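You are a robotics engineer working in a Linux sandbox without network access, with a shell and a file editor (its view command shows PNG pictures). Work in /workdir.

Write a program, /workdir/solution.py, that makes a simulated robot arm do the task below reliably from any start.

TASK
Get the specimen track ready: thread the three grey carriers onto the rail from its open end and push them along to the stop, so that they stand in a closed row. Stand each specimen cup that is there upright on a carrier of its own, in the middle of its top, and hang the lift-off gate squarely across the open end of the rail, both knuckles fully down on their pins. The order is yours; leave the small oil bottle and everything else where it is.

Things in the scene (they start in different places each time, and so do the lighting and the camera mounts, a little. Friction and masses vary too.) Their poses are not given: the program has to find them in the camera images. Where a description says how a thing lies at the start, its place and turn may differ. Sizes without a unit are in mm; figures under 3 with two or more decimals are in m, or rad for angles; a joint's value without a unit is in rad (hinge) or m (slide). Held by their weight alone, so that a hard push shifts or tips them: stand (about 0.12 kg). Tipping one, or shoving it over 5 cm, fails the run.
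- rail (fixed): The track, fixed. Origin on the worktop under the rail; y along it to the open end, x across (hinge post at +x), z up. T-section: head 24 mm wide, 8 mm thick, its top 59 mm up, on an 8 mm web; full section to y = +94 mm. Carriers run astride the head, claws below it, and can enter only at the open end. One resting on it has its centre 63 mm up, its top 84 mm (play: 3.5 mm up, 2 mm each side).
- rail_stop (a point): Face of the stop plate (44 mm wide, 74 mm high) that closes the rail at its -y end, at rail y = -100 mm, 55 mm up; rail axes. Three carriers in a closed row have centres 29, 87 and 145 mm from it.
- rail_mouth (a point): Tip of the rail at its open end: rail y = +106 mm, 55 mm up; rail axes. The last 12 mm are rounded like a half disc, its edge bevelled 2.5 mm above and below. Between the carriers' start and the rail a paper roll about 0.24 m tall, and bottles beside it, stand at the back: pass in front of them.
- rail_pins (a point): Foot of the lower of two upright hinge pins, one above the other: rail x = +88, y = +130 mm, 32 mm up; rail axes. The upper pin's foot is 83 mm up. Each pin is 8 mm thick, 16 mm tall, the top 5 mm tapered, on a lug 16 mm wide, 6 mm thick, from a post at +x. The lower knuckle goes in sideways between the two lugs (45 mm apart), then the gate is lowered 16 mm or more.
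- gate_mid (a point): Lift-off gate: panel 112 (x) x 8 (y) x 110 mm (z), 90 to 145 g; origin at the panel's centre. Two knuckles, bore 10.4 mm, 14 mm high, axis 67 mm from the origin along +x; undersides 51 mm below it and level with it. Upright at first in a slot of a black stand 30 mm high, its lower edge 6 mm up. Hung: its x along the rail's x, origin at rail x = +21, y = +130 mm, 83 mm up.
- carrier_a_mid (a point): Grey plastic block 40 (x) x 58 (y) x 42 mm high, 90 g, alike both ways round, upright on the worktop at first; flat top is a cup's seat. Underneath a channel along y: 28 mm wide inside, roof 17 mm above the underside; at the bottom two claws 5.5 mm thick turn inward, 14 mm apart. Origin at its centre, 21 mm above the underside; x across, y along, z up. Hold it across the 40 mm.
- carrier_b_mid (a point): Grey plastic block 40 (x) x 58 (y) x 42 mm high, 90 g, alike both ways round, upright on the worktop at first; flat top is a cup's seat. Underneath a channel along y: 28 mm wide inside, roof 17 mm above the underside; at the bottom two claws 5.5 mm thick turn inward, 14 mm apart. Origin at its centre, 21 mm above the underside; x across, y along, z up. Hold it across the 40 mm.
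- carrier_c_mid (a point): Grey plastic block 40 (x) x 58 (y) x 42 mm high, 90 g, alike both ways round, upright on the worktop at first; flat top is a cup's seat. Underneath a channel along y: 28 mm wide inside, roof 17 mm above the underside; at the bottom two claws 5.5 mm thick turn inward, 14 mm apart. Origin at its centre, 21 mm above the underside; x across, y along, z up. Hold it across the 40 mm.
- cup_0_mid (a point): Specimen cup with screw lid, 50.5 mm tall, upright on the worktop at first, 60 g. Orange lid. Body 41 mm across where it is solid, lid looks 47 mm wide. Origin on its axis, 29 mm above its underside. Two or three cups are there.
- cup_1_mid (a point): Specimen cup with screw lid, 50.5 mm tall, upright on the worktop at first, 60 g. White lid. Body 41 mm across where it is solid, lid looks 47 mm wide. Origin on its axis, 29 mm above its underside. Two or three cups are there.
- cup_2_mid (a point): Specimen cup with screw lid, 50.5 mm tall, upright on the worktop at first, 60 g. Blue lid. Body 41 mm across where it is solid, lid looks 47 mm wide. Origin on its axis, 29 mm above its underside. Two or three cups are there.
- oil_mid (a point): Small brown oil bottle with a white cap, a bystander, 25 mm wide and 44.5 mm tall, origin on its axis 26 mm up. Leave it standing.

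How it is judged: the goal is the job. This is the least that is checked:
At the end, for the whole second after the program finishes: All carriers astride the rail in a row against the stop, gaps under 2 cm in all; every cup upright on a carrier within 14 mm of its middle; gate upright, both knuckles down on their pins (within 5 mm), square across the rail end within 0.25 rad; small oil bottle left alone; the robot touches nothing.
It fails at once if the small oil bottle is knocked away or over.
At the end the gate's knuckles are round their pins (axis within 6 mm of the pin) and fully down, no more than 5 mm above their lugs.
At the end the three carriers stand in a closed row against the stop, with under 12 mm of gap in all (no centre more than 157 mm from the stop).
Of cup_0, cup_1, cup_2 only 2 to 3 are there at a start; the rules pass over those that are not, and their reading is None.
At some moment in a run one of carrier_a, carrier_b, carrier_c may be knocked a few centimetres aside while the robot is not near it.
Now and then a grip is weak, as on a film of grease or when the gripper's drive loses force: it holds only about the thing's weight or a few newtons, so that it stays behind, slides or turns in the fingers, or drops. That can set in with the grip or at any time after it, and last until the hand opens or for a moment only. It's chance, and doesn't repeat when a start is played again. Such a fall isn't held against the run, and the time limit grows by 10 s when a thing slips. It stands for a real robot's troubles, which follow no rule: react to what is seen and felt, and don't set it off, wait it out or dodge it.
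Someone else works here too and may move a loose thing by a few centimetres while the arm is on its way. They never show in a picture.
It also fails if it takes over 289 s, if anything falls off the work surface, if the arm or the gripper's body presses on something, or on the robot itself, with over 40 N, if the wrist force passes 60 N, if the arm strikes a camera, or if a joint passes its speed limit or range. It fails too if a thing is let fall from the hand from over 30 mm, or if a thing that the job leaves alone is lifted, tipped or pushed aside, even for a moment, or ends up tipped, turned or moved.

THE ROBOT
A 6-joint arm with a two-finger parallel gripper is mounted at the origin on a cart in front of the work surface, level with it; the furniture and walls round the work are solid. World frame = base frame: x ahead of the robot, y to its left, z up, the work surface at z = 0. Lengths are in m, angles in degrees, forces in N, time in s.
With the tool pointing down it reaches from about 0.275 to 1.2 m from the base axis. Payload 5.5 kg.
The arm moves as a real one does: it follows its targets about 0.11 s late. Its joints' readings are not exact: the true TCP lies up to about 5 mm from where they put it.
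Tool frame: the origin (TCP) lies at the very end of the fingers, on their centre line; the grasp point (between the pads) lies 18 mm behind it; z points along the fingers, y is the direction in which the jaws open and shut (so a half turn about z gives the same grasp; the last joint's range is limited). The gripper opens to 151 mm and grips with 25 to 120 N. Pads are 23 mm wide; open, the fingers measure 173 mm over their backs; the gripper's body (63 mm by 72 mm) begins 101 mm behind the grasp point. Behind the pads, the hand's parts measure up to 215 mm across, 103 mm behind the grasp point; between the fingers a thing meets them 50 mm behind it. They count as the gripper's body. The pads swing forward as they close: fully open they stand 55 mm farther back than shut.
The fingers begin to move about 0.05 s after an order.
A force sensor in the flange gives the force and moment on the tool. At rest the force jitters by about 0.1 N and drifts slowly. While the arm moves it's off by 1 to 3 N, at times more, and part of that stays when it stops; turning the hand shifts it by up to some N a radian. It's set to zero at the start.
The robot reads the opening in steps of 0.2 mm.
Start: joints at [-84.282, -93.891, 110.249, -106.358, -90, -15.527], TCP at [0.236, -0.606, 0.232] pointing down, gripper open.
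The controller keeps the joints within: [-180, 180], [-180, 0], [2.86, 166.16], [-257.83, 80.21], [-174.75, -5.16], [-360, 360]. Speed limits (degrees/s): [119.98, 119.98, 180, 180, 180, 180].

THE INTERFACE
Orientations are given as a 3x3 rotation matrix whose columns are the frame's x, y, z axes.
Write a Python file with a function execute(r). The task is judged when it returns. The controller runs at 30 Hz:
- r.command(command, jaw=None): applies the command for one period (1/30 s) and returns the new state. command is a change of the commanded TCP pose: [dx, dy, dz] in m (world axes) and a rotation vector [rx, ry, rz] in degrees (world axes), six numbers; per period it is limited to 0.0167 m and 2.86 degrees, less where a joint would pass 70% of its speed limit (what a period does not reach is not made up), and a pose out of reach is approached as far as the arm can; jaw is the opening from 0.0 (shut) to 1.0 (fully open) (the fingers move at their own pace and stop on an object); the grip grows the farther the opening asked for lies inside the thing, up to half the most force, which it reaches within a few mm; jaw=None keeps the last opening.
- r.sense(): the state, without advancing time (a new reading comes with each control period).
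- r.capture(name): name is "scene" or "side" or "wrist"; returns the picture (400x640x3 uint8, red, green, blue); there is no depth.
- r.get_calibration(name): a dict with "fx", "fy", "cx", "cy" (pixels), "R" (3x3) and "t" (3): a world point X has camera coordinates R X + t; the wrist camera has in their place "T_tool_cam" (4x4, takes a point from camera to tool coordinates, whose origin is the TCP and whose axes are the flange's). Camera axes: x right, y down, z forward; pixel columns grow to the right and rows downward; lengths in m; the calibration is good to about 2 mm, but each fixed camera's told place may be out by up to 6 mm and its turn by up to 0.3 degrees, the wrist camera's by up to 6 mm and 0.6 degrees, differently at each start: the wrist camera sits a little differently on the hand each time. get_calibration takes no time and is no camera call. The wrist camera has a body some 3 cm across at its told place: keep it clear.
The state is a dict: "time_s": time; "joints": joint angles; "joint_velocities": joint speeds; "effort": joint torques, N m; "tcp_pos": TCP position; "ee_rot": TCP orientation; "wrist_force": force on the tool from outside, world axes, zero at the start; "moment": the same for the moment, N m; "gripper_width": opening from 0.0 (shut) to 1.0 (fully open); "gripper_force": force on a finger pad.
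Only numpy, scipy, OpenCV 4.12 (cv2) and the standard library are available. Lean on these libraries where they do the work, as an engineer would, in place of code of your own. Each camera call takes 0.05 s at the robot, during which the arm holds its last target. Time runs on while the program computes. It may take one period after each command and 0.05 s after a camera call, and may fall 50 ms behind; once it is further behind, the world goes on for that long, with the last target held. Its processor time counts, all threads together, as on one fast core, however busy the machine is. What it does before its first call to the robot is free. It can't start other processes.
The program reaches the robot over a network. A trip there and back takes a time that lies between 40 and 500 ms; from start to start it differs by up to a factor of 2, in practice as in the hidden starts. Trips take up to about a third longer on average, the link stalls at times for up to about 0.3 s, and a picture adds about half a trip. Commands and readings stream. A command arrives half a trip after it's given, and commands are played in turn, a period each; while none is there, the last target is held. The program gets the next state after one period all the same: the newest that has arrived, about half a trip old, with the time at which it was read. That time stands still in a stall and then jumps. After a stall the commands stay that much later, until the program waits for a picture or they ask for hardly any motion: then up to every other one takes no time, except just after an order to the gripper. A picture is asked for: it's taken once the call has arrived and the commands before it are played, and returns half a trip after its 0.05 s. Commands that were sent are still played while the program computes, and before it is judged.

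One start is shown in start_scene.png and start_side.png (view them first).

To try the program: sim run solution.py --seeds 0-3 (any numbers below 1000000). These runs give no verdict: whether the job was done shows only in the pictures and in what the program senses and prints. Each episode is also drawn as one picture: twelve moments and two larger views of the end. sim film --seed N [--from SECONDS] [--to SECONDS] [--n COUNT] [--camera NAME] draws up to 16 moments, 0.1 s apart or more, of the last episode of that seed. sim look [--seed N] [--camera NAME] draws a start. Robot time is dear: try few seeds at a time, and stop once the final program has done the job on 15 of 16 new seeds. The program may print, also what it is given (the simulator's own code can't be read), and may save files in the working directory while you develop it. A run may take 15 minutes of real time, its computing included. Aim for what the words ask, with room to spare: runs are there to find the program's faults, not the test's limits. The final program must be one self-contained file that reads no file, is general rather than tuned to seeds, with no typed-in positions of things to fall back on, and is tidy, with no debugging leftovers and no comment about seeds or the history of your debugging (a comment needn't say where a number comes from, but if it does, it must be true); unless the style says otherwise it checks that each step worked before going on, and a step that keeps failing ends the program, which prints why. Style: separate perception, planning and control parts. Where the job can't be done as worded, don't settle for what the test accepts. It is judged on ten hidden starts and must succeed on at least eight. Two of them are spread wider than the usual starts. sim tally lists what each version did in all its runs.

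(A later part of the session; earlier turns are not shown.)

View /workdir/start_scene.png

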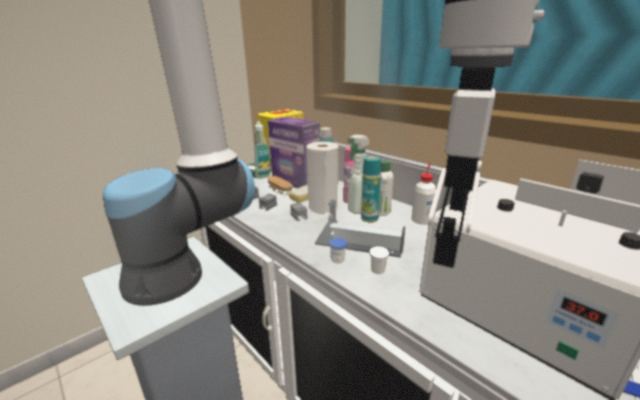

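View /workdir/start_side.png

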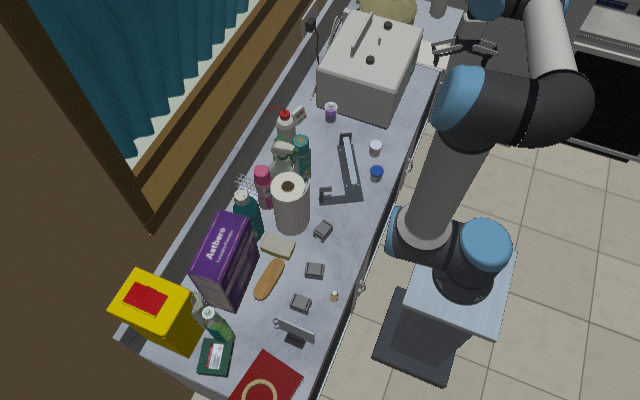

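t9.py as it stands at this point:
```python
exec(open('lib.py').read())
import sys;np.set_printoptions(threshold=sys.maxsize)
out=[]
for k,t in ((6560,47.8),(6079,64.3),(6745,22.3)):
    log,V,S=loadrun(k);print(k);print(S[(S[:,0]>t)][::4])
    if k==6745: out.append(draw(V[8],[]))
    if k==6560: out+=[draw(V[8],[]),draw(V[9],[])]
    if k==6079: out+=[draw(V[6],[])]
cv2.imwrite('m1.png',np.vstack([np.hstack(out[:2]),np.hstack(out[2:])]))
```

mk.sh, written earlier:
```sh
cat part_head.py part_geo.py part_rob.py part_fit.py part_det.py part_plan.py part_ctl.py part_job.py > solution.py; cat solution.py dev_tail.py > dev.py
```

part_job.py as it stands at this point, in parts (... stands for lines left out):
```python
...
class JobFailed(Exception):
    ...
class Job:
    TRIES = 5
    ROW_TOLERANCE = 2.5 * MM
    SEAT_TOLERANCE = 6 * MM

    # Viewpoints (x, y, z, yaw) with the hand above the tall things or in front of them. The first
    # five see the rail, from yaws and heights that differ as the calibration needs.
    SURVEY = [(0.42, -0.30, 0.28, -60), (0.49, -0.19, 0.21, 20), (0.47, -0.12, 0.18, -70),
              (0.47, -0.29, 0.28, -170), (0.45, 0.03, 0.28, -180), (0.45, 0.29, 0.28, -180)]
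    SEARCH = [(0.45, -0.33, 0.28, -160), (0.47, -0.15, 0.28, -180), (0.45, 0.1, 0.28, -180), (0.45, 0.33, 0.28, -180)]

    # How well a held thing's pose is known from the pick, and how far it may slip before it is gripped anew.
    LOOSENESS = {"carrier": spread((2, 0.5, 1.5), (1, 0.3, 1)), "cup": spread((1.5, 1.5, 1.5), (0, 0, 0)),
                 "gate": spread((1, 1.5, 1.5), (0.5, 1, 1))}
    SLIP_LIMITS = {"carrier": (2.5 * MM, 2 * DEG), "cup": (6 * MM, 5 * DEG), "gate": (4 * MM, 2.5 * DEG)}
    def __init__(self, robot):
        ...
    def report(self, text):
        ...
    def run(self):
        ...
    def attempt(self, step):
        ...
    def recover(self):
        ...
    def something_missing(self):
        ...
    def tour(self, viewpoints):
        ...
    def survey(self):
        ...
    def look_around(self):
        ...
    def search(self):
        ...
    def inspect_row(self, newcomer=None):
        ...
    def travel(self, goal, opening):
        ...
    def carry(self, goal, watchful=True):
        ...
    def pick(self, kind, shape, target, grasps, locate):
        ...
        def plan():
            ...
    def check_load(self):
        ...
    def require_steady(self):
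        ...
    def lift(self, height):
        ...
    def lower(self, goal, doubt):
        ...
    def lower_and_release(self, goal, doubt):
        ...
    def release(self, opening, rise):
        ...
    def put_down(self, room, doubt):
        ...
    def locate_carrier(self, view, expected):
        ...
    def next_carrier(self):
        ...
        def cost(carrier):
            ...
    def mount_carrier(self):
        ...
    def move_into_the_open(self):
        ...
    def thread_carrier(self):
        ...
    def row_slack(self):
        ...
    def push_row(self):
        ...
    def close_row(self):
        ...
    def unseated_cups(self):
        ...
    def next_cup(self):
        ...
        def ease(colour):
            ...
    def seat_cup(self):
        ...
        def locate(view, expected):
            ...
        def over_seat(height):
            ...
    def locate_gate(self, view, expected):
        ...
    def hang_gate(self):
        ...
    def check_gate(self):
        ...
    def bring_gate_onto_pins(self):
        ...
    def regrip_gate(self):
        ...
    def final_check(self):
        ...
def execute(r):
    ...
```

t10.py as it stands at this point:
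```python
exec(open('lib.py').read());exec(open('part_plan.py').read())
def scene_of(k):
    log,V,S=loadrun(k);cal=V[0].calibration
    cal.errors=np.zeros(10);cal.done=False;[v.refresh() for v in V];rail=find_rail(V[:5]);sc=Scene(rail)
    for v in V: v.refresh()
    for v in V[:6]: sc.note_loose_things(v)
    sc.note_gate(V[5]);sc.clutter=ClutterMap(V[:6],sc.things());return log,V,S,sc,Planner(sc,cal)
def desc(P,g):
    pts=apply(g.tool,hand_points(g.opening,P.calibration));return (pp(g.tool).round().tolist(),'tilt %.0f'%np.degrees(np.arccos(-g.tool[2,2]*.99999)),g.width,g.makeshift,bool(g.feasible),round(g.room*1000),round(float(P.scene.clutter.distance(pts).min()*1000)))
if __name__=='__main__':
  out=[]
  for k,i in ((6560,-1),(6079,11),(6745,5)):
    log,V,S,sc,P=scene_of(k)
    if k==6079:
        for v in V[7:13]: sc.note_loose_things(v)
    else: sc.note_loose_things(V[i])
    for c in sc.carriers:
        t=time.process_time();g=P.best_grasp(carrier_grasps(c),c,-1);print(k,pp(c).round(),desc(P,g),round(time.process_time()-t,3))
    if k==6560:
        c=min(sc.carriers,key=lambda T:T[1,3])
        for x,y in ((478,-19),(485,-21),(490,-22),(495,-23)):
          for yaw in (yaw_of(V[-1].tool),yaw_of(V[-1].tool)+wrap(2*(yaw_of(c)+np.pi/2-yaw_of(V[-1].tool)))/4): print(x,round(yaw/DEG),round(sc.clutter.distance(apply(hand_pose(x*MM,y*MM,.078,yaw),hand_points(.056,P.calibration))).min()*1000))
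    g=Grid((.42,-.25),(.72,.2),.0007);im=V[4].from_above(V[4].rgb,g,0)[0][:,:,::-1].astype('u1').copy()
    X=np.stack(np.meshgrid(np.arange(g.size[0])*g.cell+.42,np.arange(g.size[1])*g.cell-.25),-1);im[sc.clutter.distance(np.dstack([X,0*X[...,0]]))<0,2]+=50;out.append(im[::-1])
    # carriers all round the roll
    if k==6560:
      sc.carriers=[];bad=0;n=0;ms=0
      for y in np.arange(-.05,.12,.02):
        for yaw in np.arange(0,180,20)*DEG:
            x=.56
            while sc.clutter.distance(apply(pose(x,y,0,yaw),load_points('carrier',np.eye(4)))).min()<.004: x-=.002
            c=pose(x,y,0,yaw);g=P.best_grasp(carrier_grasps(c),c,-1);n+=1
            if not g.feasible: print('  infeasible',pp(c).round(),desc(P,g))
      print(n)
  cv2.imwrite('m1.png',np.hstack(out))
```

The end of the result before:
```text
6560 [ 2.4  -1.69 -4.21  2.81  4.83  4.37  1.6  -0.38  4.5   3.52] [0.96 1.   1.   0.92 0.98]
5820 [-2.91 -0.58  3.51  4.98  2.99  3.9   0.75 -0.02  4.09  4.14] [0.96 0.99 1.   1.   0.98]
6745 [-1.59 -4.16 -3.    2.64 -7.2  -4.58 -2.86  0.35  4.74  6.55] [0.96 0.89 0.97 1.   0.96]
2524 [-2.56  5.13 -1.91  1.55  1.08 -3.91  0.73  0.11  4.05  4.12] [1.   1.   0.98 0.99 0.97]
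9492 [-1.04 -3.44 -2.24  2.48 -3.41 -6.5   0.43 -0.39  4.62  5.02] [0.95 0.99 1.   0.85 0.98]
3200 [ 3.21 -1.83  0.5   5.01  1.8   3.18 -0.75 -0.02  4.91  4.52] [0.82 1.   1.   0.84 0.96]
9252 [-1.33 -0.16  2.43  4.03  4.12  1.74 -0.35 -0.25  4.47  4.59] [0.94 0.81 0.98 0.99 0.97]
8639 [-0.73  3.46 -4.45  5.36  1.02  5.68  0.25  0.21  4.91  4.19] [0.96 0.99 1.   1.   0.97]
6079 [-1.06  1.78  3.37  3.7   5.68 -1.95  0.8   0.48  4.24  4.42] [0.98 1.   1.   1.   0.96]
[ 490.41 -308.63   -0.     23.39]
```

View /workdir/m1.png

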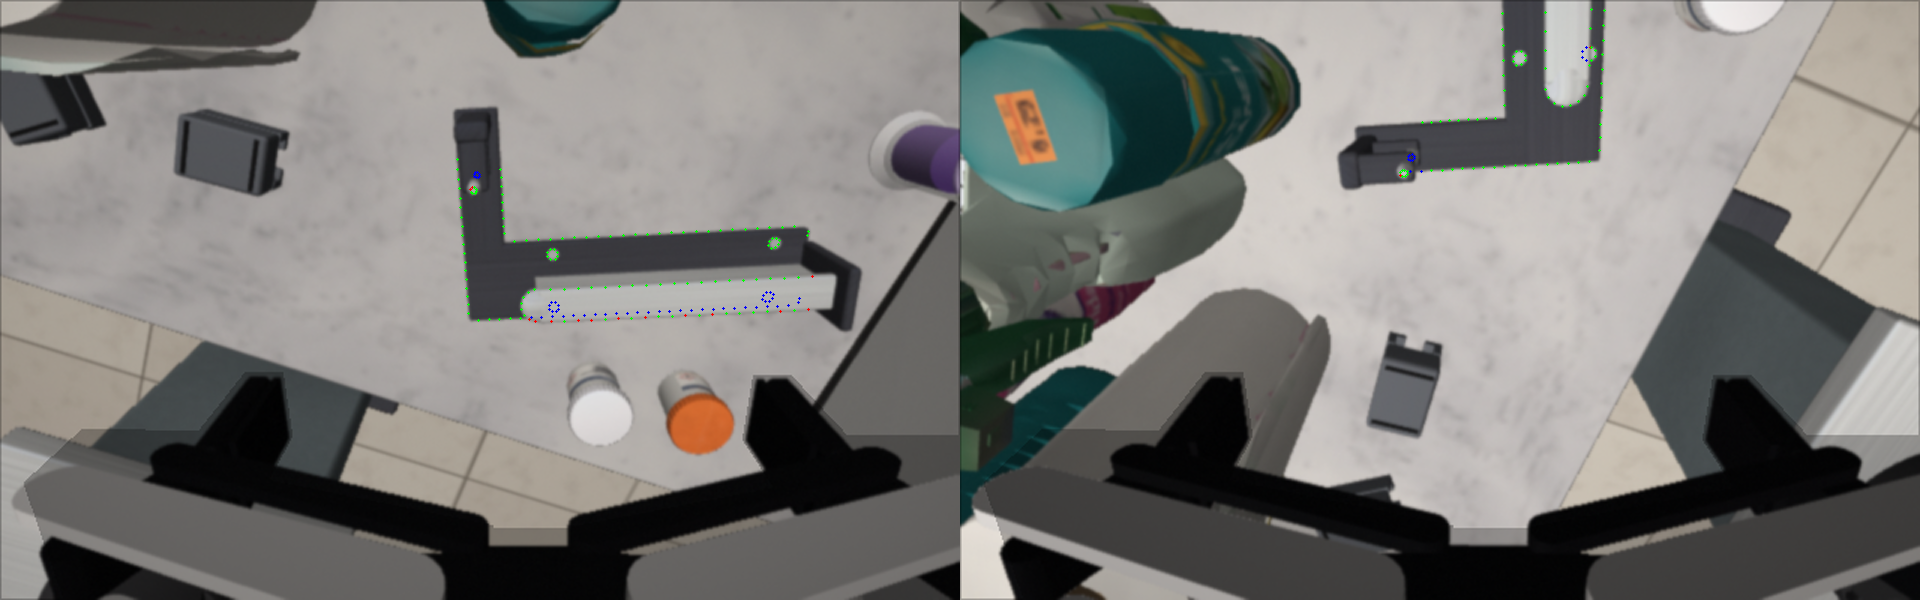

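```bash
cd /workdir; sed -i 's/(0.47, -0.12, 0.18, -70)/(0.46, -0.16, 0.18, -70)/' part_job.py; sh mk.sh; sed -i "s/^INJECT=.*/INJECT=[('carrier',35,40.0),('cup',25,41.0),('gate',50,7.95)]/" dev.py; sim run dev.py --seeds 10-12 | grep -v "rail \["
```

```text
seed 10: ran (208.46 s, 10.27 s of it while the program computed)
  peaks (forces smoothed over 0.04 s; joint_speed as a share of its limit): {'wrist_N': 17.99, 'joint_speed': 0.53}; upsets: ['carrier_b knocked at 14.6 s']
  printed:
    log 6560
      12.8 s  found 3 carriers and the cups: blue, white
         held v7 [-0.3  0.3 -0.2  0.1  0.  -0. ] 1.0 0.8 in tool [-0.  -0.2 16.6]
         INJECT 22.9083 [0.441 0.117 0.073]
         held v8 [-0.3  0.2  0.3 -0.1  0.  -0. ] 1.0 0.83 in tool [ 0.1 -0.2 16.2]
      23.6 s  mount_carrier: the carrier slips in the fingers
         held v11 [ 0.3  0.4  0.  -0.3  0.  -0. ] 1.0 0.8 in tool [ 0.1 -0.2 16.4]
         held v12 [ 0.2  0.2  0.2 -0.5  0.  -0. ] 1.0 0.83 in tool [ 0.4 -0.1 16.3]
         touch 44.1-49.5 [-2.7  6.5  1.7] left 2.4
      52.0 s  carrier 1 is on the rail, gaps 0.5 mm
         held v15 [ 0.3  0.4 -0.1 -0.2  0.   0.1] 1.0 0.8 in tool [ 0.2 -0.2 16.6]
         held v16 [ 0.2  0.2  0.  -0.4  0.   0.1] 1.0 0.8 in tool [ 0.4 -0.1 16.4]
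         touch 64.3-68.8 [-2.5  5.6  1.3] left 2.5
      71.0 s  carrier 2 is on the rail, gaps 0.5 mm
         touch 81.4-83.6 [-2.7  0.5  7.7] left 2.3
      85.2 s  moved a carrier into the open
         held v22 [ 0.1 -0.3 -0.4  0.1  0.   0. ] 1.0 0.83 in tool [-0.3 -0.1 16.9]
         held v23 [ 0.1 -0.6 -0.2 -0.2  0.   0. ] 1.0 0.83 in tool [ 0.1 -0.1 16.6]
         touch 94.6-98.4 [-6.  12.8  3.7] left 2.5
     100.7 s  carrier 3 is on the rail, gaps 0.5 mm
         held v26 [-0.   0.1 -0.8 -0.  -0.   0. ] 1.0 0.54 in tool [-0.7 -0.  21.3]
         INJECT 109.575 [ 0.397 -0.327  0.111]
     110.3 s  seat_cup: the cup has left the hand
         held v35 [ 0.7 -1.4 -1.2  0.   0.  -0. ] 1.0 0.54 in tool [-1.  -0.3 21.7]
         held v36 [ 0.4 -1.2 -0.9  0.   0.  -0. ] 1.0 0.54 in tool [-0.6 -0.3 21.4]
         touch 136.4-138.1 [-1.3  1.1  7.6] left 3.2
     142.3 s  the white cup stands 1.3 mm from its carrier's middle
     142.3 s  seat_cup: a cup is missing; it may have fallen over
     153.6 s  seat_cup: a cup is missing; it may have fallen over
     166.7 s  seat_cup: a cup is missing; it may have fallen over
     180.0 s  seat_cup: a cup is missing; it may have fallen over
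     193.1 s  seat_cup: a cup is missing; it may have fallen over
    Stopped: seat_cup keeps failing: a cup is missing; it may have fallen over
seed 11: ran (222.88 s, 10.96 s of it while the program computed)
  peaks (forces smoothed over 0.04 s; joint_speed as a share of its limit): {'wrist_N': 35.2, 'joint_speed': 0.59}; upsets: ['carrier_c knocked at 42.6 s']
  printed:
    log 6745
      12.9 s  found 3 carriers and the cups: orange, white
         held v7 [ 0.5  0.5 -0.   0.4 -0.   0.2] 1.0 0.8 in tool [-0.1 -0.1 16.5]
         INJECT 23.375 [0.403 0.053 0.06 ]
         held v8 [0.4 0.6 0.6 0.6 0.  0.3] 1.0 0.83 in tool [-0.2 -0.1 15.9]
      24.2 s  mount_carrier: the carrier slips in the fingers
         touch 24.8-33.2 [-1.5  0.9  6.4] left 1.7
         held v11 [ 0.6  0.  -0.4  0.3 -0.   0.1] 1.0 0.83 in tool [-0.2 -0.1 16.8]
         held v12 [ 0.6 -0.3 -0.1  0.   0.   0.1] 1.0 0.82 in tool [ 0.1 -0.1 16.5]
         touch 43.4-49.2 [-2.7  7.5  1.7] left 2.4
      51.7 s  carrier 1 is on the rail, gaps -0.0 mm
         held v15 [ 0.1  0.4  0.2  0.3 -0.   0.1] 1.0 0.8 in tool [ 0.1 -0.2 16.3]
         held v16 [0.  0.1 0.4 0.1 0.  0.1] 1.0 0.82 in tool [ 0.4 -0.1 16. ]
         touch 63.9-68.6 [-1.7  5.4  2.2] left 2.4
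         touch 69.0-69.3 [-3.4  7.4  2.5] left 2.3
      71.6 s  carrier 2 is on the rail, gaps 0.4 mm
      80.5 s  mount_carrier: the carrier slips as it is lifted
         touch 91.0-93.6 [-2.  1.  6.] left 1.8
      95.2 s  moved a carrier into the open
         held v23 [-0.4  0.1  0.1 -0.1  0.  -0.1] 1.0 0.83 in tool [ 0.1 -0.1 16.3]
         held v24 [-0.4  0.1  0.1 -0.1  0.  -0. ] 1.0 0.83 in tool [ 0.1 -0.1 16.4]
         touch 107.4-111.6 [-3.1  5.3  1.4] left 2.5
     113.9 s  carrier 3 is on the rail, gaps 0.3 mm
         held v27 [ 0.6 -0.5  1.1  0.   0.  -0. ] 0.96 0.52 in tool [ 0.4 -0.2 19.4]
         INJECT 122.9833 [ 0.407 -0.372  0.104]
     123.8 s  seat_cup: the cup has left the hand
         held v36 [ 1.2 -0.1 -1.3 -0.   0.  -0. ] 1.0 0.52 in tool [-0.9  0.3 21.8]
         held v37 [ 1.3 -0.2 -1.6 -0.   0.   0. ] 1.0 0.52 in tool [-1.   0.2 22.1]
         touch 149.6-151.4 [-0.9  1.7  7.6] left 3.1
     155.1 s  the white cup stands 0.9 mm from its carrier's middle
     155.1 s  seat_cup: a cup is missing; it may have fallen over
     166.8 s  seat_cup: a cup is missing; it may have fallen over
     180.2 s  seat_cup: a cup is missing; it may have fallen over
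     193.8 s  seat_cup: a cup is missing; it may have fallen over
     207.3 s  seat_cup: a cup is missing; it may have fallen over
    Stopped: seat_cup keeps failing: a cup is missing; it may have fallen over
seed 12: ran (241.32 s, 10.72 s of it while the program computed)
  peaks (forces smoothed over 0.04 s; joint_speed as a share of its limit): {'wrist_N': 33.38, 'joint_speed': 0.58}; upsets: ['carrier_a knocked at 13.6 s']
  printed:
    log 6079
      13.2 s  found 3 carriers and the cups: blue, orange, white
         held v7 [-0.1  0.5  0.1  0.1 -0.   0.1] 1.0 0.85 in tool [ 0.  -0.1 16.4]
         INJECT 23.725 [0.382 0.143 0.061]
         held v8 [-0.2  0.4  0.4 -0.1  0.   0.1] 1.0 0.83 in tool [ 0.1 -0.1 16. ]
      24.6 s  mount_carrier: the carrier slips in the fingers
         held v11 [0.6 0.2 0.  0.1 0.  0. ] 1.0 0.83 in tool [-0.  -0.  16.5]
         held v12 [ 0.5 -0.   0.1 -0.1  0.  -0.1] 1.0 0.83 in tool [ 0.2  0.  16.4]
         touch 46.8-53.0 [-3.1  6.8  2.1] left 2.4
      55.5 s  carrier 1 is on the rail, gaps 0.2 mm
         held v15 [ 0.5  0.2 -0.1  0.1  0.   0.1] 1.0 0.85 in tool [-0.  -0.  16.6]
         held v16 [ 0.5 -0.  -0.  -0.1  0.   0.1] 1.0 0.85 in tool [ 0.1  0.  16.5]
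         touch 68.1-73.6 [-3.4  5.3  1.6] left 2.5
      76.0 s  carrier 2 is on the rail, gaps 0.4 mm
         touch 85.1-87.9 [-2.2  0.7  6.3] left 2.3
      89.7 s  moved a carrier into the open
         held v21 [-0.4  0.3 -0.1  0.1  0.   0.1] 1.0 0.85 in tool [-0.1 -0.1 16.6]
         held v22 [-0.4  0.1  0.1 -0.1  0.   0.1] 1.0 0.85 in tool [ 0.2 -0.  16.4]
         touch 102.3-106.6 [-2.7  6.1  1.7] left 2.5
     109.0 s  carrier 3 is on the rail, gaps 0.1 mm
         held v25 [-0.  -0.3  0.5 -0.   0.  -0. ] 1.0 0.54 in tool [-0.3  0.1 20. ]
         INJECT 119.1167 [ 0.368 -0.342  0.101]
     120.0 s  seat_cup: the cup has left the hand
         held v34 [ 0.1 -0.5  0.7  0.  -0.  -0. ] 1.0 0.52 in tool [ 0.3 -0.1 19.8]
         held v35 [ 0.  -0.4  0.7  0.  -0.  -0. ] 1.0 0.52 in tool [ 0.3 -0.  19.8]
         touch 146.5-148.1 [-1.1  1.1  6.5] left 4.8
     151.9 s  the orange cup stands 0.1 mm from its carrier's middle
         held v38 [ 0.2  0.5  1.3 -0.   0.   0. ] 1.0 0.56 in tool [ 8.9 -0.  18. ]
         held v39 [ 0.3  0.5  1.3 -0.  -0.  -0. ] 1.0 0.56 in tool [ 8.9  0.  18. ]
         touch 166.8-168.3 [-1.4  1.6  8. ] left 5.5
     173.2 s  the white cup stands 0.3 mm from its carrier's middle
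     173.2 s  seat_cup: a cup is missing; it may have fallen over
     185.0 s  seat_cup: a cup is missing; it may have fallen over
     198.6 s  seat_cup: a cup is missing; it may have fallen over
     212.1 s  seat_cup: a cup is missing; it may have fallen over
     225.7 s  seat_cup: a cup is missing; it may have fallen over
    Stopped: seat_cup keeps failing: a cup is missing; it may have fallen over
seed 10 drawn, picture: /workdir/pics/film_32_10.png
seed 11 drawn, picture: /workdir/pics/film_32_11.png
seed 12 drawn, picture: /workdir/pics/film_32_12.png
3 run
```

```bash
cd /workdir; cat > t9.py <<'E'
exec(open('lib.py').read())
out=[]
for k,i in ((6560,27),(6745,28),(6079,26)):
    log,V,S=loadrun(k);out.append(np.hstack([draw(V[j],[],1) for j in (i,i+1,i+3)]))
cv2.imwrite('m1.png',np.vstack(out))
E
python3 t9.py; sim film --seed 10 --from 109.4 --to 110.9 --n 12 --camera side
```

View /workdir/m1.png

```text
picture: /workdir/pics/part_3_10.png
```

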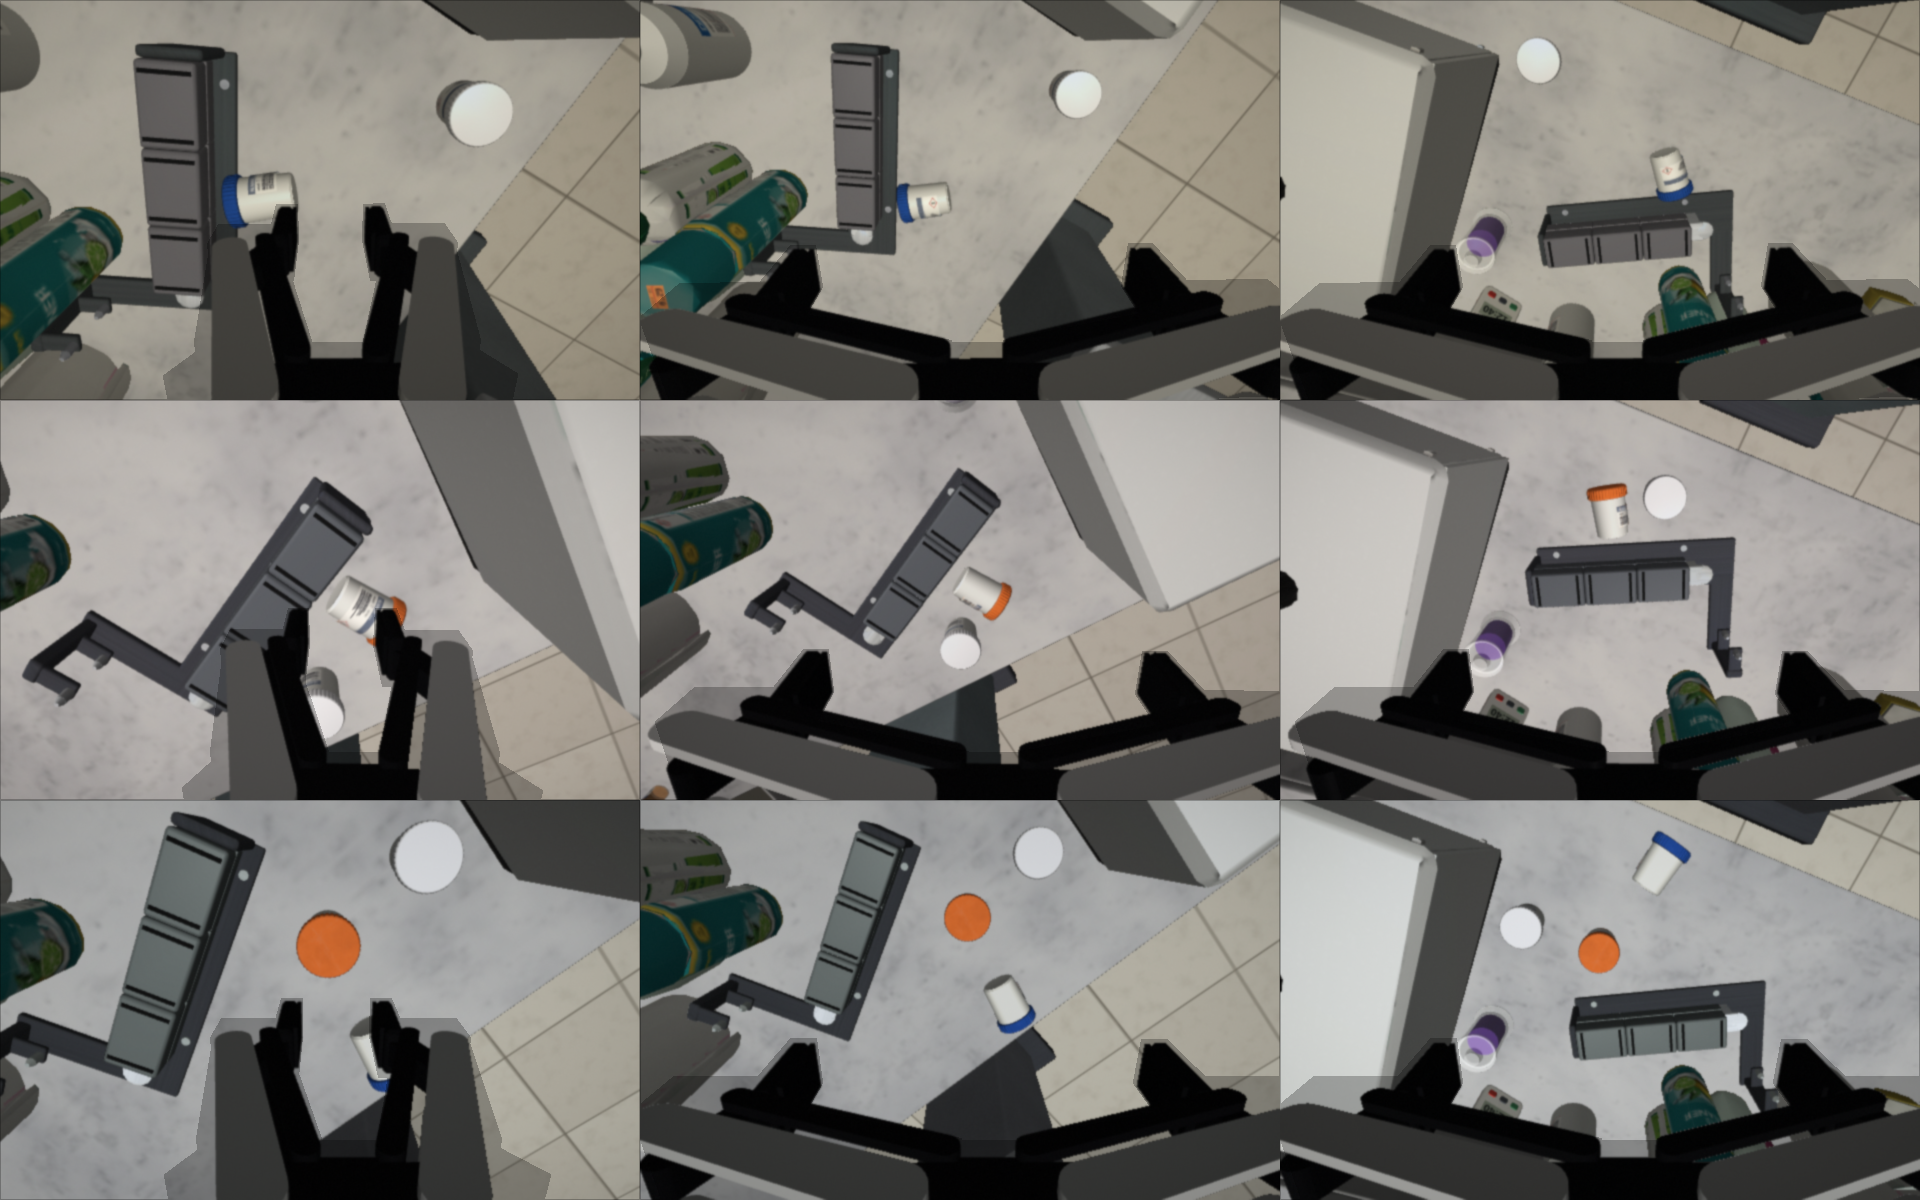

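```bash
cd /workdir; cat > slips.py <<'E'
exec(open('lib.py').read())
import sys
n=0;ev=[]
for k in sys.argv[1:]:
    log,V,S=loadrun(k);i=0;f=S[:,8];w=S[:,7]
    while i<len(S):
        if f[i]>45:
            j=i
            while j<len(S) and w[j]<w[i]+5 and w[j]>w[i]-7: j+=1
            lo=[m for m in range(i,j-2) if f[m]<30 and f[m+1]<30 and f[m+2]<30 and w[m+2]<w[i]+3.2]
            n+=1
            if lo: print(k,'t %.1f w %.0f onset %.2f dz %.0f hold %.1f'%(S[i,0],w[i],S[lo[0],0]-S[i,0],S[lo[0],3]-S[i,3],S[j-1,0]-S[i,0]),'fmin',np.median(f[lo]).round(1),'dur %.1f'%(len(lo)/30))
            i=j+10
        i+=1
print(n,'grips')
E
sh mk.sh; sim run dev.py --seeds 40-47 > o.txt; grep -v "rail \[\|held v\|touch\|drawn\|on the rail, gaps\|cup stands\|route" o.txt; python3 slips.py $(grep "log " o.txt | awk '{print $2}')
```

```bash
cd /workdir; sed "s/^INJECT=.*/INJECT=[('gate',50,8.0)]/" dev.py > dev2.py; sim run dev2.py --seeds 16 | tail -32
```

```text
seed 40: ran (114.66 s, 4.19 s of it while the program computed)
  peaks (forces smoothed over 0.04 s; joint_speed as a share of its limit): {'wrist_N': 13.86, 'joint_speed': 0.61}; upsets: ['carrier_b knocked at 22.8 s']
  printed:
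    log 9706
      12.7 s  found 3 carriers and the cups: blue, orange
      81.4 s  seat_cup: the cup slips as it is lifted
     113.3 s  hang_gate: no room for the hand round the gate
     113.3 s  hang_gate: no room for the hand round the gate
     113.3 s  hang_gate: no room for the hand round the gate
     113.3 s  hang_gate: no room for the hand round the gate
     113.3 s  hang_gate: no room for the hand round the gate
    Stopped: hang_gate keeps failing: no room for the hand round the gate
seed 41: ran (160.17 s, 4.81 s of it while the program computed)
  peaks (forces smoothed over 0.04 s; joint_speed as a share of its limit): {'wrist_N': 15.06, 'joint_speed': 0.55}; upsets: ['carrier_a was moved 15 mm at 12.0 s']
  printed:
    log 3530
      13.3 s  found 3 carriers and the cups: blue, orange, white
     156.5 s  the knuckles are 1.1 mm from their seats, the gate 0.2 degrees off square
     158.8 s  the track is ready
seed 42: ran (186.41 s, 6.66 s of it while the program computed)
  peaks (forces smoothed over 0.04 s; joint_speed as a share of its limit): {'wrist_N': 16.86, 'joint_speed': 0.54}; upsets: ['carrier_a knocked at 29.8 s']
  printed:
    log 589
      12.7 s  found 3 carriers and the cups: blue, orange, white
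      43.8 s  mount_carrier: the carrier slips in the fingers
      61.1 s  mount_carrier: the carrier slips as it is lifted
      82.2 s  mount_carrier: the carrier is not where it was
      94.1 s  mount_carrier: the carrier has left the hand
     182.9 s  the knuckles are 1.1 mm from their seats, the gate 0.1 degrees off square
     185.1 s  the track is ready
seed 43: ran (137.29 s, 4.79 s of it while the program computed)
  peaks (forces smoothed over 0.04 s; joint_speed as a share of its limit): {'wrist_N': 13.32, 'joint_speed': 0.54}; upsets: ['carrier_c knocked at 28.6 s']
  printed:
    log 5649
      12.8 s  found 3 carriers and the cups: orange, white
      57.3 s  mount_carrier: the carrier is not where it was
     133.7 s  the knuckles are 1.1 mm from their seats, the gate 0.1 degrees off square
     135.9 s  the track is ready
seed 44: ran (151.36 s, 5.3 s of it while the program computed)
  peaks (forces smoothed over 0.04 s; joint_speed as a share of its limit): {'wrist_N': 14.99, 'joint_speed': 0.59}; upsets: ['carrier_c knocked at 36.2 s']
  printed:
    log 8299
      13.2 s  found 3 carriers and the cups: blue, orange
     106.3 s  seat_cup: the orange cup does not stand in the middle of its carrier
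     147.8 s  the knuckles are 1.2 mm from their seats, the gate 0.3 degrees off square
     150.0 s  the track is ready
seed 45: ran (143.69 s, 5.0 s of it while the program computed)
  peaks (forces smoothed over 0.04 s; joint_speed as a share of its limit): {'wrist_N': 13.9, 'joint_speed': 0.49}; upsets: ['carrier_a knocked at 43.0 s']
  printed:
    log 1794
      12.7 s  found 3 carriers and the cups: blue, orange, white
     140.2 s  the knuckles are 1.2 mm from their seats, the gate 0.6 degrees off square
     142.3 s  the track is ready
seed 46: ran (181.38 s, 5.53 s of it while the program computed)
  peaks (forces smoothed over 0.04 s; joint_speed as a share of its limit): {'wrist_N': 18.0, 'joint_speed': 0.56}; upsets: ['carrier_b knocked at 51.8 s']
  printed:
    log 3561
      13.1 s  found 3 carriers and the cups: orange, white
      24.1 s  mount_carrier: the carrier slips as it is lifted
      59.2 s  mount_carrier: the carrier does not go onto the rail
      80.3 s  mount_carrier: the carrier slips as it is lifted
     177.8 s  the knuckles are 1.2 mm from their seats, the gate 0.2 degrees off square
     180.0 s  the track is ready
seed 47: ran (195.69 s, 7.28 s of it while the program computed)
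  peaks (forces smoothed over 0.04 s; joint_speed as a share of its limit): {'wrist_N': 13.82, 'joint_speed': 0.49}; upsets: ['carrier_a knocked at 48.5 s']
  printed:
    log 5812
      12.8 s  found 3 carriers and the cups: blue, orange, white
      27.9 s  mount_carrier: the carrier slips as it is lifted
      70.1 s  mount_carrier: the carrier is not where it was
      86.2 s  moved a carrier into the open
     114.7 s  seat_cup: the cup slips as it is lifted
     192.1 s  the knuckles are 1.4 mm from their seats, the gate 0.0 degrees off square
     194.3 s  the track is ready
8 run
9706 t 79.0 w 39 onset 0.19 dz -0 hold 1.4 fmin 4.8 dur 1.1
589 t 40.2 w 38 onset 3.05 dz 44 hold 11.7 fmin 12.7 dur 0.0
589 t 90.6 w 38 onset 2.79 dz 44 hold 5.1 fmin 0.0 dur 2.0
3561 t 21.5 w 38 onset 0.24 dz -0 hold 1.5 fmin 19.1 dur 1.2
3561 t 52.9 w 38 onset 4.05 dz 44 hold 14.7 fmin 15.0 dur 0.1
3561 t 74.2 w 38 onset 0.90 dz 16 hold 5.0 fmin 10.5 dur 0.0
5812 t 21.1 w 38 onset 0.81 dz 16 hold 5.7 fmin 7.3 dur 4.6
5812 t 112.1 w 39 onset 0.25 dz -0 hold 1.5 fmin 3.1 dur 1.2
61 grips
```

```text
         touch 27.6-32.9 [-3.7  5.2  0.7] left 2.5
      35.3 s  carrier 1 is on the rail, gaps 0.2 mm
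         held v12 [-0.  -0.2 -0.4 -0.2  0.   0. ] 1.0 0.78 in tool [-0.4  0.  16.9]
         held v13 [-0.  -0.5 -0.3 -0.4  0.   0. ] 1.0 0.8 in tool [-0.2  0.  16.7]
         rail [-0.05  0.14 -0.05  0.  ]
         touch 47.5-51.9 [-3.4  6.   0.7] left 2.7
      54.1 s  carrier 2 is on the rail, gaps 0.5 mm
         touch 65.2-67.4 [-1.6 -0.1  7.9] left 1.8
      69.0 s  moved a carrier into the open
         held v18 [ 0.6  0.1 -0.2  0.1  0.   0.1] 1.0 0.8 in tool [-0.1  0.  16.7]
         held v19 [ 0.5 -0.1  0.  -0.1  0.   0.1] 1.0 0.8 in tool [ 0.1  0.1 16.5]
         rail [-0.07  0.28 -0.02  0.01]
         touch 79.0-82.8 [-3.7  6.1  1.5] left 2.4
      85.0 s  carrier 3 is on the rail, gaps 0.4 mm
         held v22 [ 0.3 -0.3  0.4  0.   0.   0. ] 1.0 0.52 in tool [-0.   0.1 20.1]
         held v23 [ 0.3 -0.3  0.5  0.   0.  -0. ] 1.0 0.52 in tool [-0.   0.1 20. ]
         touch 95.5-97.0 [-1.2  1.6  8.7] left 4.5
      99.4 s  the blue cup stands 0.6 mm from its carrier's middle
         held v26 [ 0.4  0.   1.1 -0.   0.  -0. ] 1.0 0.52 in tool [ 0.4 -0.1 19.4]
         held v27 [ 0.4 -0.2  0.9 -0.   0.   0. ] 1.0 0.52 in tool [ 0.3  0.  19.6]
         touch 111.3-112.6 [-0.6  0.4  6.3] left 4.9
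     116.8 s  the orange cup stands 0.6 mm from its carrier's middle
         held v30 [ 0.2 -0.6  0.5  0.   0.   0. ] 1.0 0.54 in tool [-0.   0.2 19.9]
         held v31 [ 0.1 -0.3  0.1  0.   0.  -0. ] 1.0 0.52 in tool [-0.2  0.1 20.4]
         touch 126.8-128.3 [-0.7  1.   6.1] left 4.3
     130.5 s  the white cup stands 0.4 mm from its carrier's middle
         held v34 [0.4 0.1 0.2 0.  0.  0.1] 0.89 0.65 in tool [-2.   0.   3.2]
         route 0.41 [[404, 360, 102, 16], [404, 360, 119, 16], [413, -169, 119, 29], [413, -169, 107, 29]]
         INJECT 141.2 [0.409 0.172 0.12 ]
    Stopped: the gate has left the hand; a gate outside its stand cannot be taken up again
seed 16 drawn, picture: /workdir/pics/film_41_16.png
1 run
```

```bash
cd /workdir; grep -A42 "seed 44: ran" o.txt | tail -24; cat > t9.py <<'E'
exec(open('t10.py').read().split("if __name__")[0])
import sys;np.set_printoptions(threshold=sys.maxsize)
log,V,S,sc,P=scene_of(9706);g=P.best_grasp(gate_grasps(sc.gate),sc.gate,0);print(pp(sc.gate),desc(P,g))
v=V[5];im=v.from_above(v.rgb,sc.clutter.grid,0)[0][:,:,::-1].astype('u1').copy();im[sc.clutter.distances<0,1]+=60;a=cv2.resize(im[::-1][:133,:],(640,400))
log,V,S=loadrun(8299);i=[j for j,v in enumerate(V) if 105<v.t<107][0];b=draw(V[i],[],1);c=draw(V[i-1],[],1);print(find_cups(V[i],SEAT_Z,log['cal'][0][0][:2,3]))
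k=int(sorted(glob.glob('d/run*'),key=os.path.getmtime)[-1][5:-4]);log,V,S=loadrun(k);d=draw(V[-1],[],1);print(S[-50::3,[0,1,2,3,6,7,8]])
cv2.imwrite('m1.png',np.vstack([np.hstack([a,b]),np.hstack([c,d])]))
log,V,S=loadrun(589);print(S[(S[:,0]>43)&(S[:,0]<43.9)][:,[0,7,8]].T);print(S[(S[:,0]>93.2)&(S[:,0]<94.2)][:,[0,7,8]].T)
E
python3 t9.py; grep -B3 "43.8 s  mount\|59.2 s  mount" o.txt
```

View /workdir/m1.png

```text
      74.6 s  carrier 3 is on the rail, gaps 0.6 mm
         held v19 [ 0.1  0.1 -0.3 -0.   0.  -0. ] 1.0 0.52 in tool [-0.6 -0.2 20.8]
         held v20 [ 0.4 -0.   0.2  0.   0.  -0. ] 1.0 0.52 in tool [-0.2 -0.3 20.2]
         touch 86.5-88.1 [-1.3  1.3  6.3] left 4.6
      90.6 s  the blue cup stands 0.9 mm from its carrier's middle
         held v23 [ 0.5 -0.4  0.9  0.   0.  -0. ] 0.96 0.52 in tool [ 0.1 -0.2 19.6]
         held v24 [ 0.7 -0.4  1.2  0.   0.   0. ] 1.0 0.52 in tool [ 0.3 -0.3 19.3]
         touch 102.2-103.9 [-2.   2.   7.8] left 5.4
     106.3 s  seat_cup: the orange cup does not stand in the middle of its carrier
         held v33 [ 0.1  0.3  0.6 -0.   0.2  0.2] 0.85 0.62 in tool [-2.3 -0.   2.8]
         route 0.34 [[456, 399, 102, -7], [456, 399, 107, -7], [420, 283, 107, -58], [420, -63, 107, -30], [452, -179, 107, 39], [452, -179, 107, 39]]
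         held v34 None 0.66 0.65 in tool None
         rail [-0.4   0.08  0.41 -0.01]
         touch 137.4-140.8 [-1.8 -0.5  6.3] left 4.1
         held v35 None 0.52 0.65 in tool None
         rail [-0.37  0.02  0.34 -0.02]
     147.8 s  the knuckles are 1.2 mm from their seats, the gate 0.3 degrees off square
     150.0 s  the track is ready
seed 45: ran (143.69 s, 5.0 s of it while the program computed)
  peaks (forces smoothed over 0.04 s; joint_speed as a share of its limit): {'wrist_N': 13.9, 'joint_speed': 0.49}; upsets: ['carrier_a knocked at 43.0 s']
  printed:
    log 1794
      12.7 s  found 3 carriers and the cups: blue, orange, white
         held v7 [ 0.3  0.6 -0.1  0.1  0.   0.1] 1.0 0.8 in tool [ 0.  -0.3 16.6]
[459.07 406.14  61.    -7.49] ([461.0, 406.0, 64.0, -7.0], 'tilt 0', 0.008, False, False, 35, 3)
{'blue': array([[ 1.  , -0.  ,  0.  ,  0.6 ],
       [ 0.  ,  1.  , -0.  , -0.32],
       [-0.  ,  0.  ,  1.  ,  0.08],
       [ 0.  ,  0.  ,  0.  ,  1.  ]])}
[[140.3  406.74 343.53 117.35  -1.21   5.75  59.53]
 [140.39 407.01 331.39 118.92  -0.11   5.75  59.54]
 [140.49 407.36 312.75 119.54  -0.04   5.75  59.55]
 [140.6  407.68 291.26 119.64  -2.03   5.75  59.55]
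 [140.7  407.99 271.3  119.66  -0.19   5.75  59.55]
 [140.8  408.28 251.34 119.68  -0.34   5.75  59.55]
 [140.81 408.31 249.67 119.68  -0.53   5.75  59.55]
 [140.99 408.84 213.09 119.72  -0.06   5.75  59.56]
 [141.07 409.05 196.46 119.72  -0.35   5.75  59.56]
 [141.2  409.39 171.51 119.73   0.07   5.75  59.56]
 [141.3  409.65 151.56 119.75  -0.86   5.75  59.56]
 [141.4  409.9  131.61 119.76  -0.65   5.75  59.56]
 [141.5  410.15 111.68 119.76  -0.81   5.75  59.56]
 [141.6  410.39  91.74 119.77  -0.46   7.97   0.46]
 [141.69 410.67  73.46 119.83  -0.24   7.97   0.14]
 [141.8  410.96  51.86 119.87   1.74   7.97   0.  ]
 [141.9  411.19  32.07 119.88   1.07   7.97   0.  ]]
[[43.04 43.08 43.1  43.14 43.17 43.21 43.24 43.27 43.31 43.34 43.37 43.41 43.44 43.48 43.5  43.52 43.52 43.84 43.88]
 [37.84 37.84 37.84 37.84 38.51 39.61 39.83 39.83 37.4  37.4  37.4  37.4  37.4  37.4  37.4  37.4  37.4  37.4  37.4 ]
 [61.08 61.08 61.08 61.08 48.49 12.7   8.56  7.39 67.06 66.65 66.65 66.65 66.66 66.66 66.66 66.66 66.66 66.66 66.66]]
[[93.24 93.27 93.31 93.33 93.37 93.4  93.44 93.47 93.51 93.54 93.57 93.61 93.63 93.66 93.71 94.02 94.03 94.04 94.12 94.15 94.18]
 [37.84 37.84 37.84 39.17 39.61 39.83 39.83 39.83 39.17 32.97 32.09 32.09 32.09 32.09 32.09 32.09 32.09 32.09 32.09 32.09 32.09]
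 [61.07 61.07 61.07 30.2  11.84  7.64  6.    5.04  0.    0.    0.    0.    0.    0.    0.    0.    0.    0.    0.    0.    0.  ]]
      32.9 s  carrier 1 is on the rail, gaps 0.1 mm
         held v11 [ 0.6 -0.  -0.2 -0.1 -0.   0. ] 1.0 0.8 in tool [-0.  -0.1 16.7]
         held v12 [ 0.6 -0.1 -3.9  0.   0.  -0. ] 1.0 0.87 in tool [ 0.1 -0.  20.3]
      43.8 s  mount_carrier: the carrier slips in the fingers
--
         rail [0.01 0.28 0.05 0.01]
         touch 57.1-57.8 [-3.8  5.8  1.7] left 150.1
         touch 57.8-57.9 [-4.2  6.2  2. ] left 10.9
      59.2 s  mount_carrier: the carrier does not go onto the rail
```

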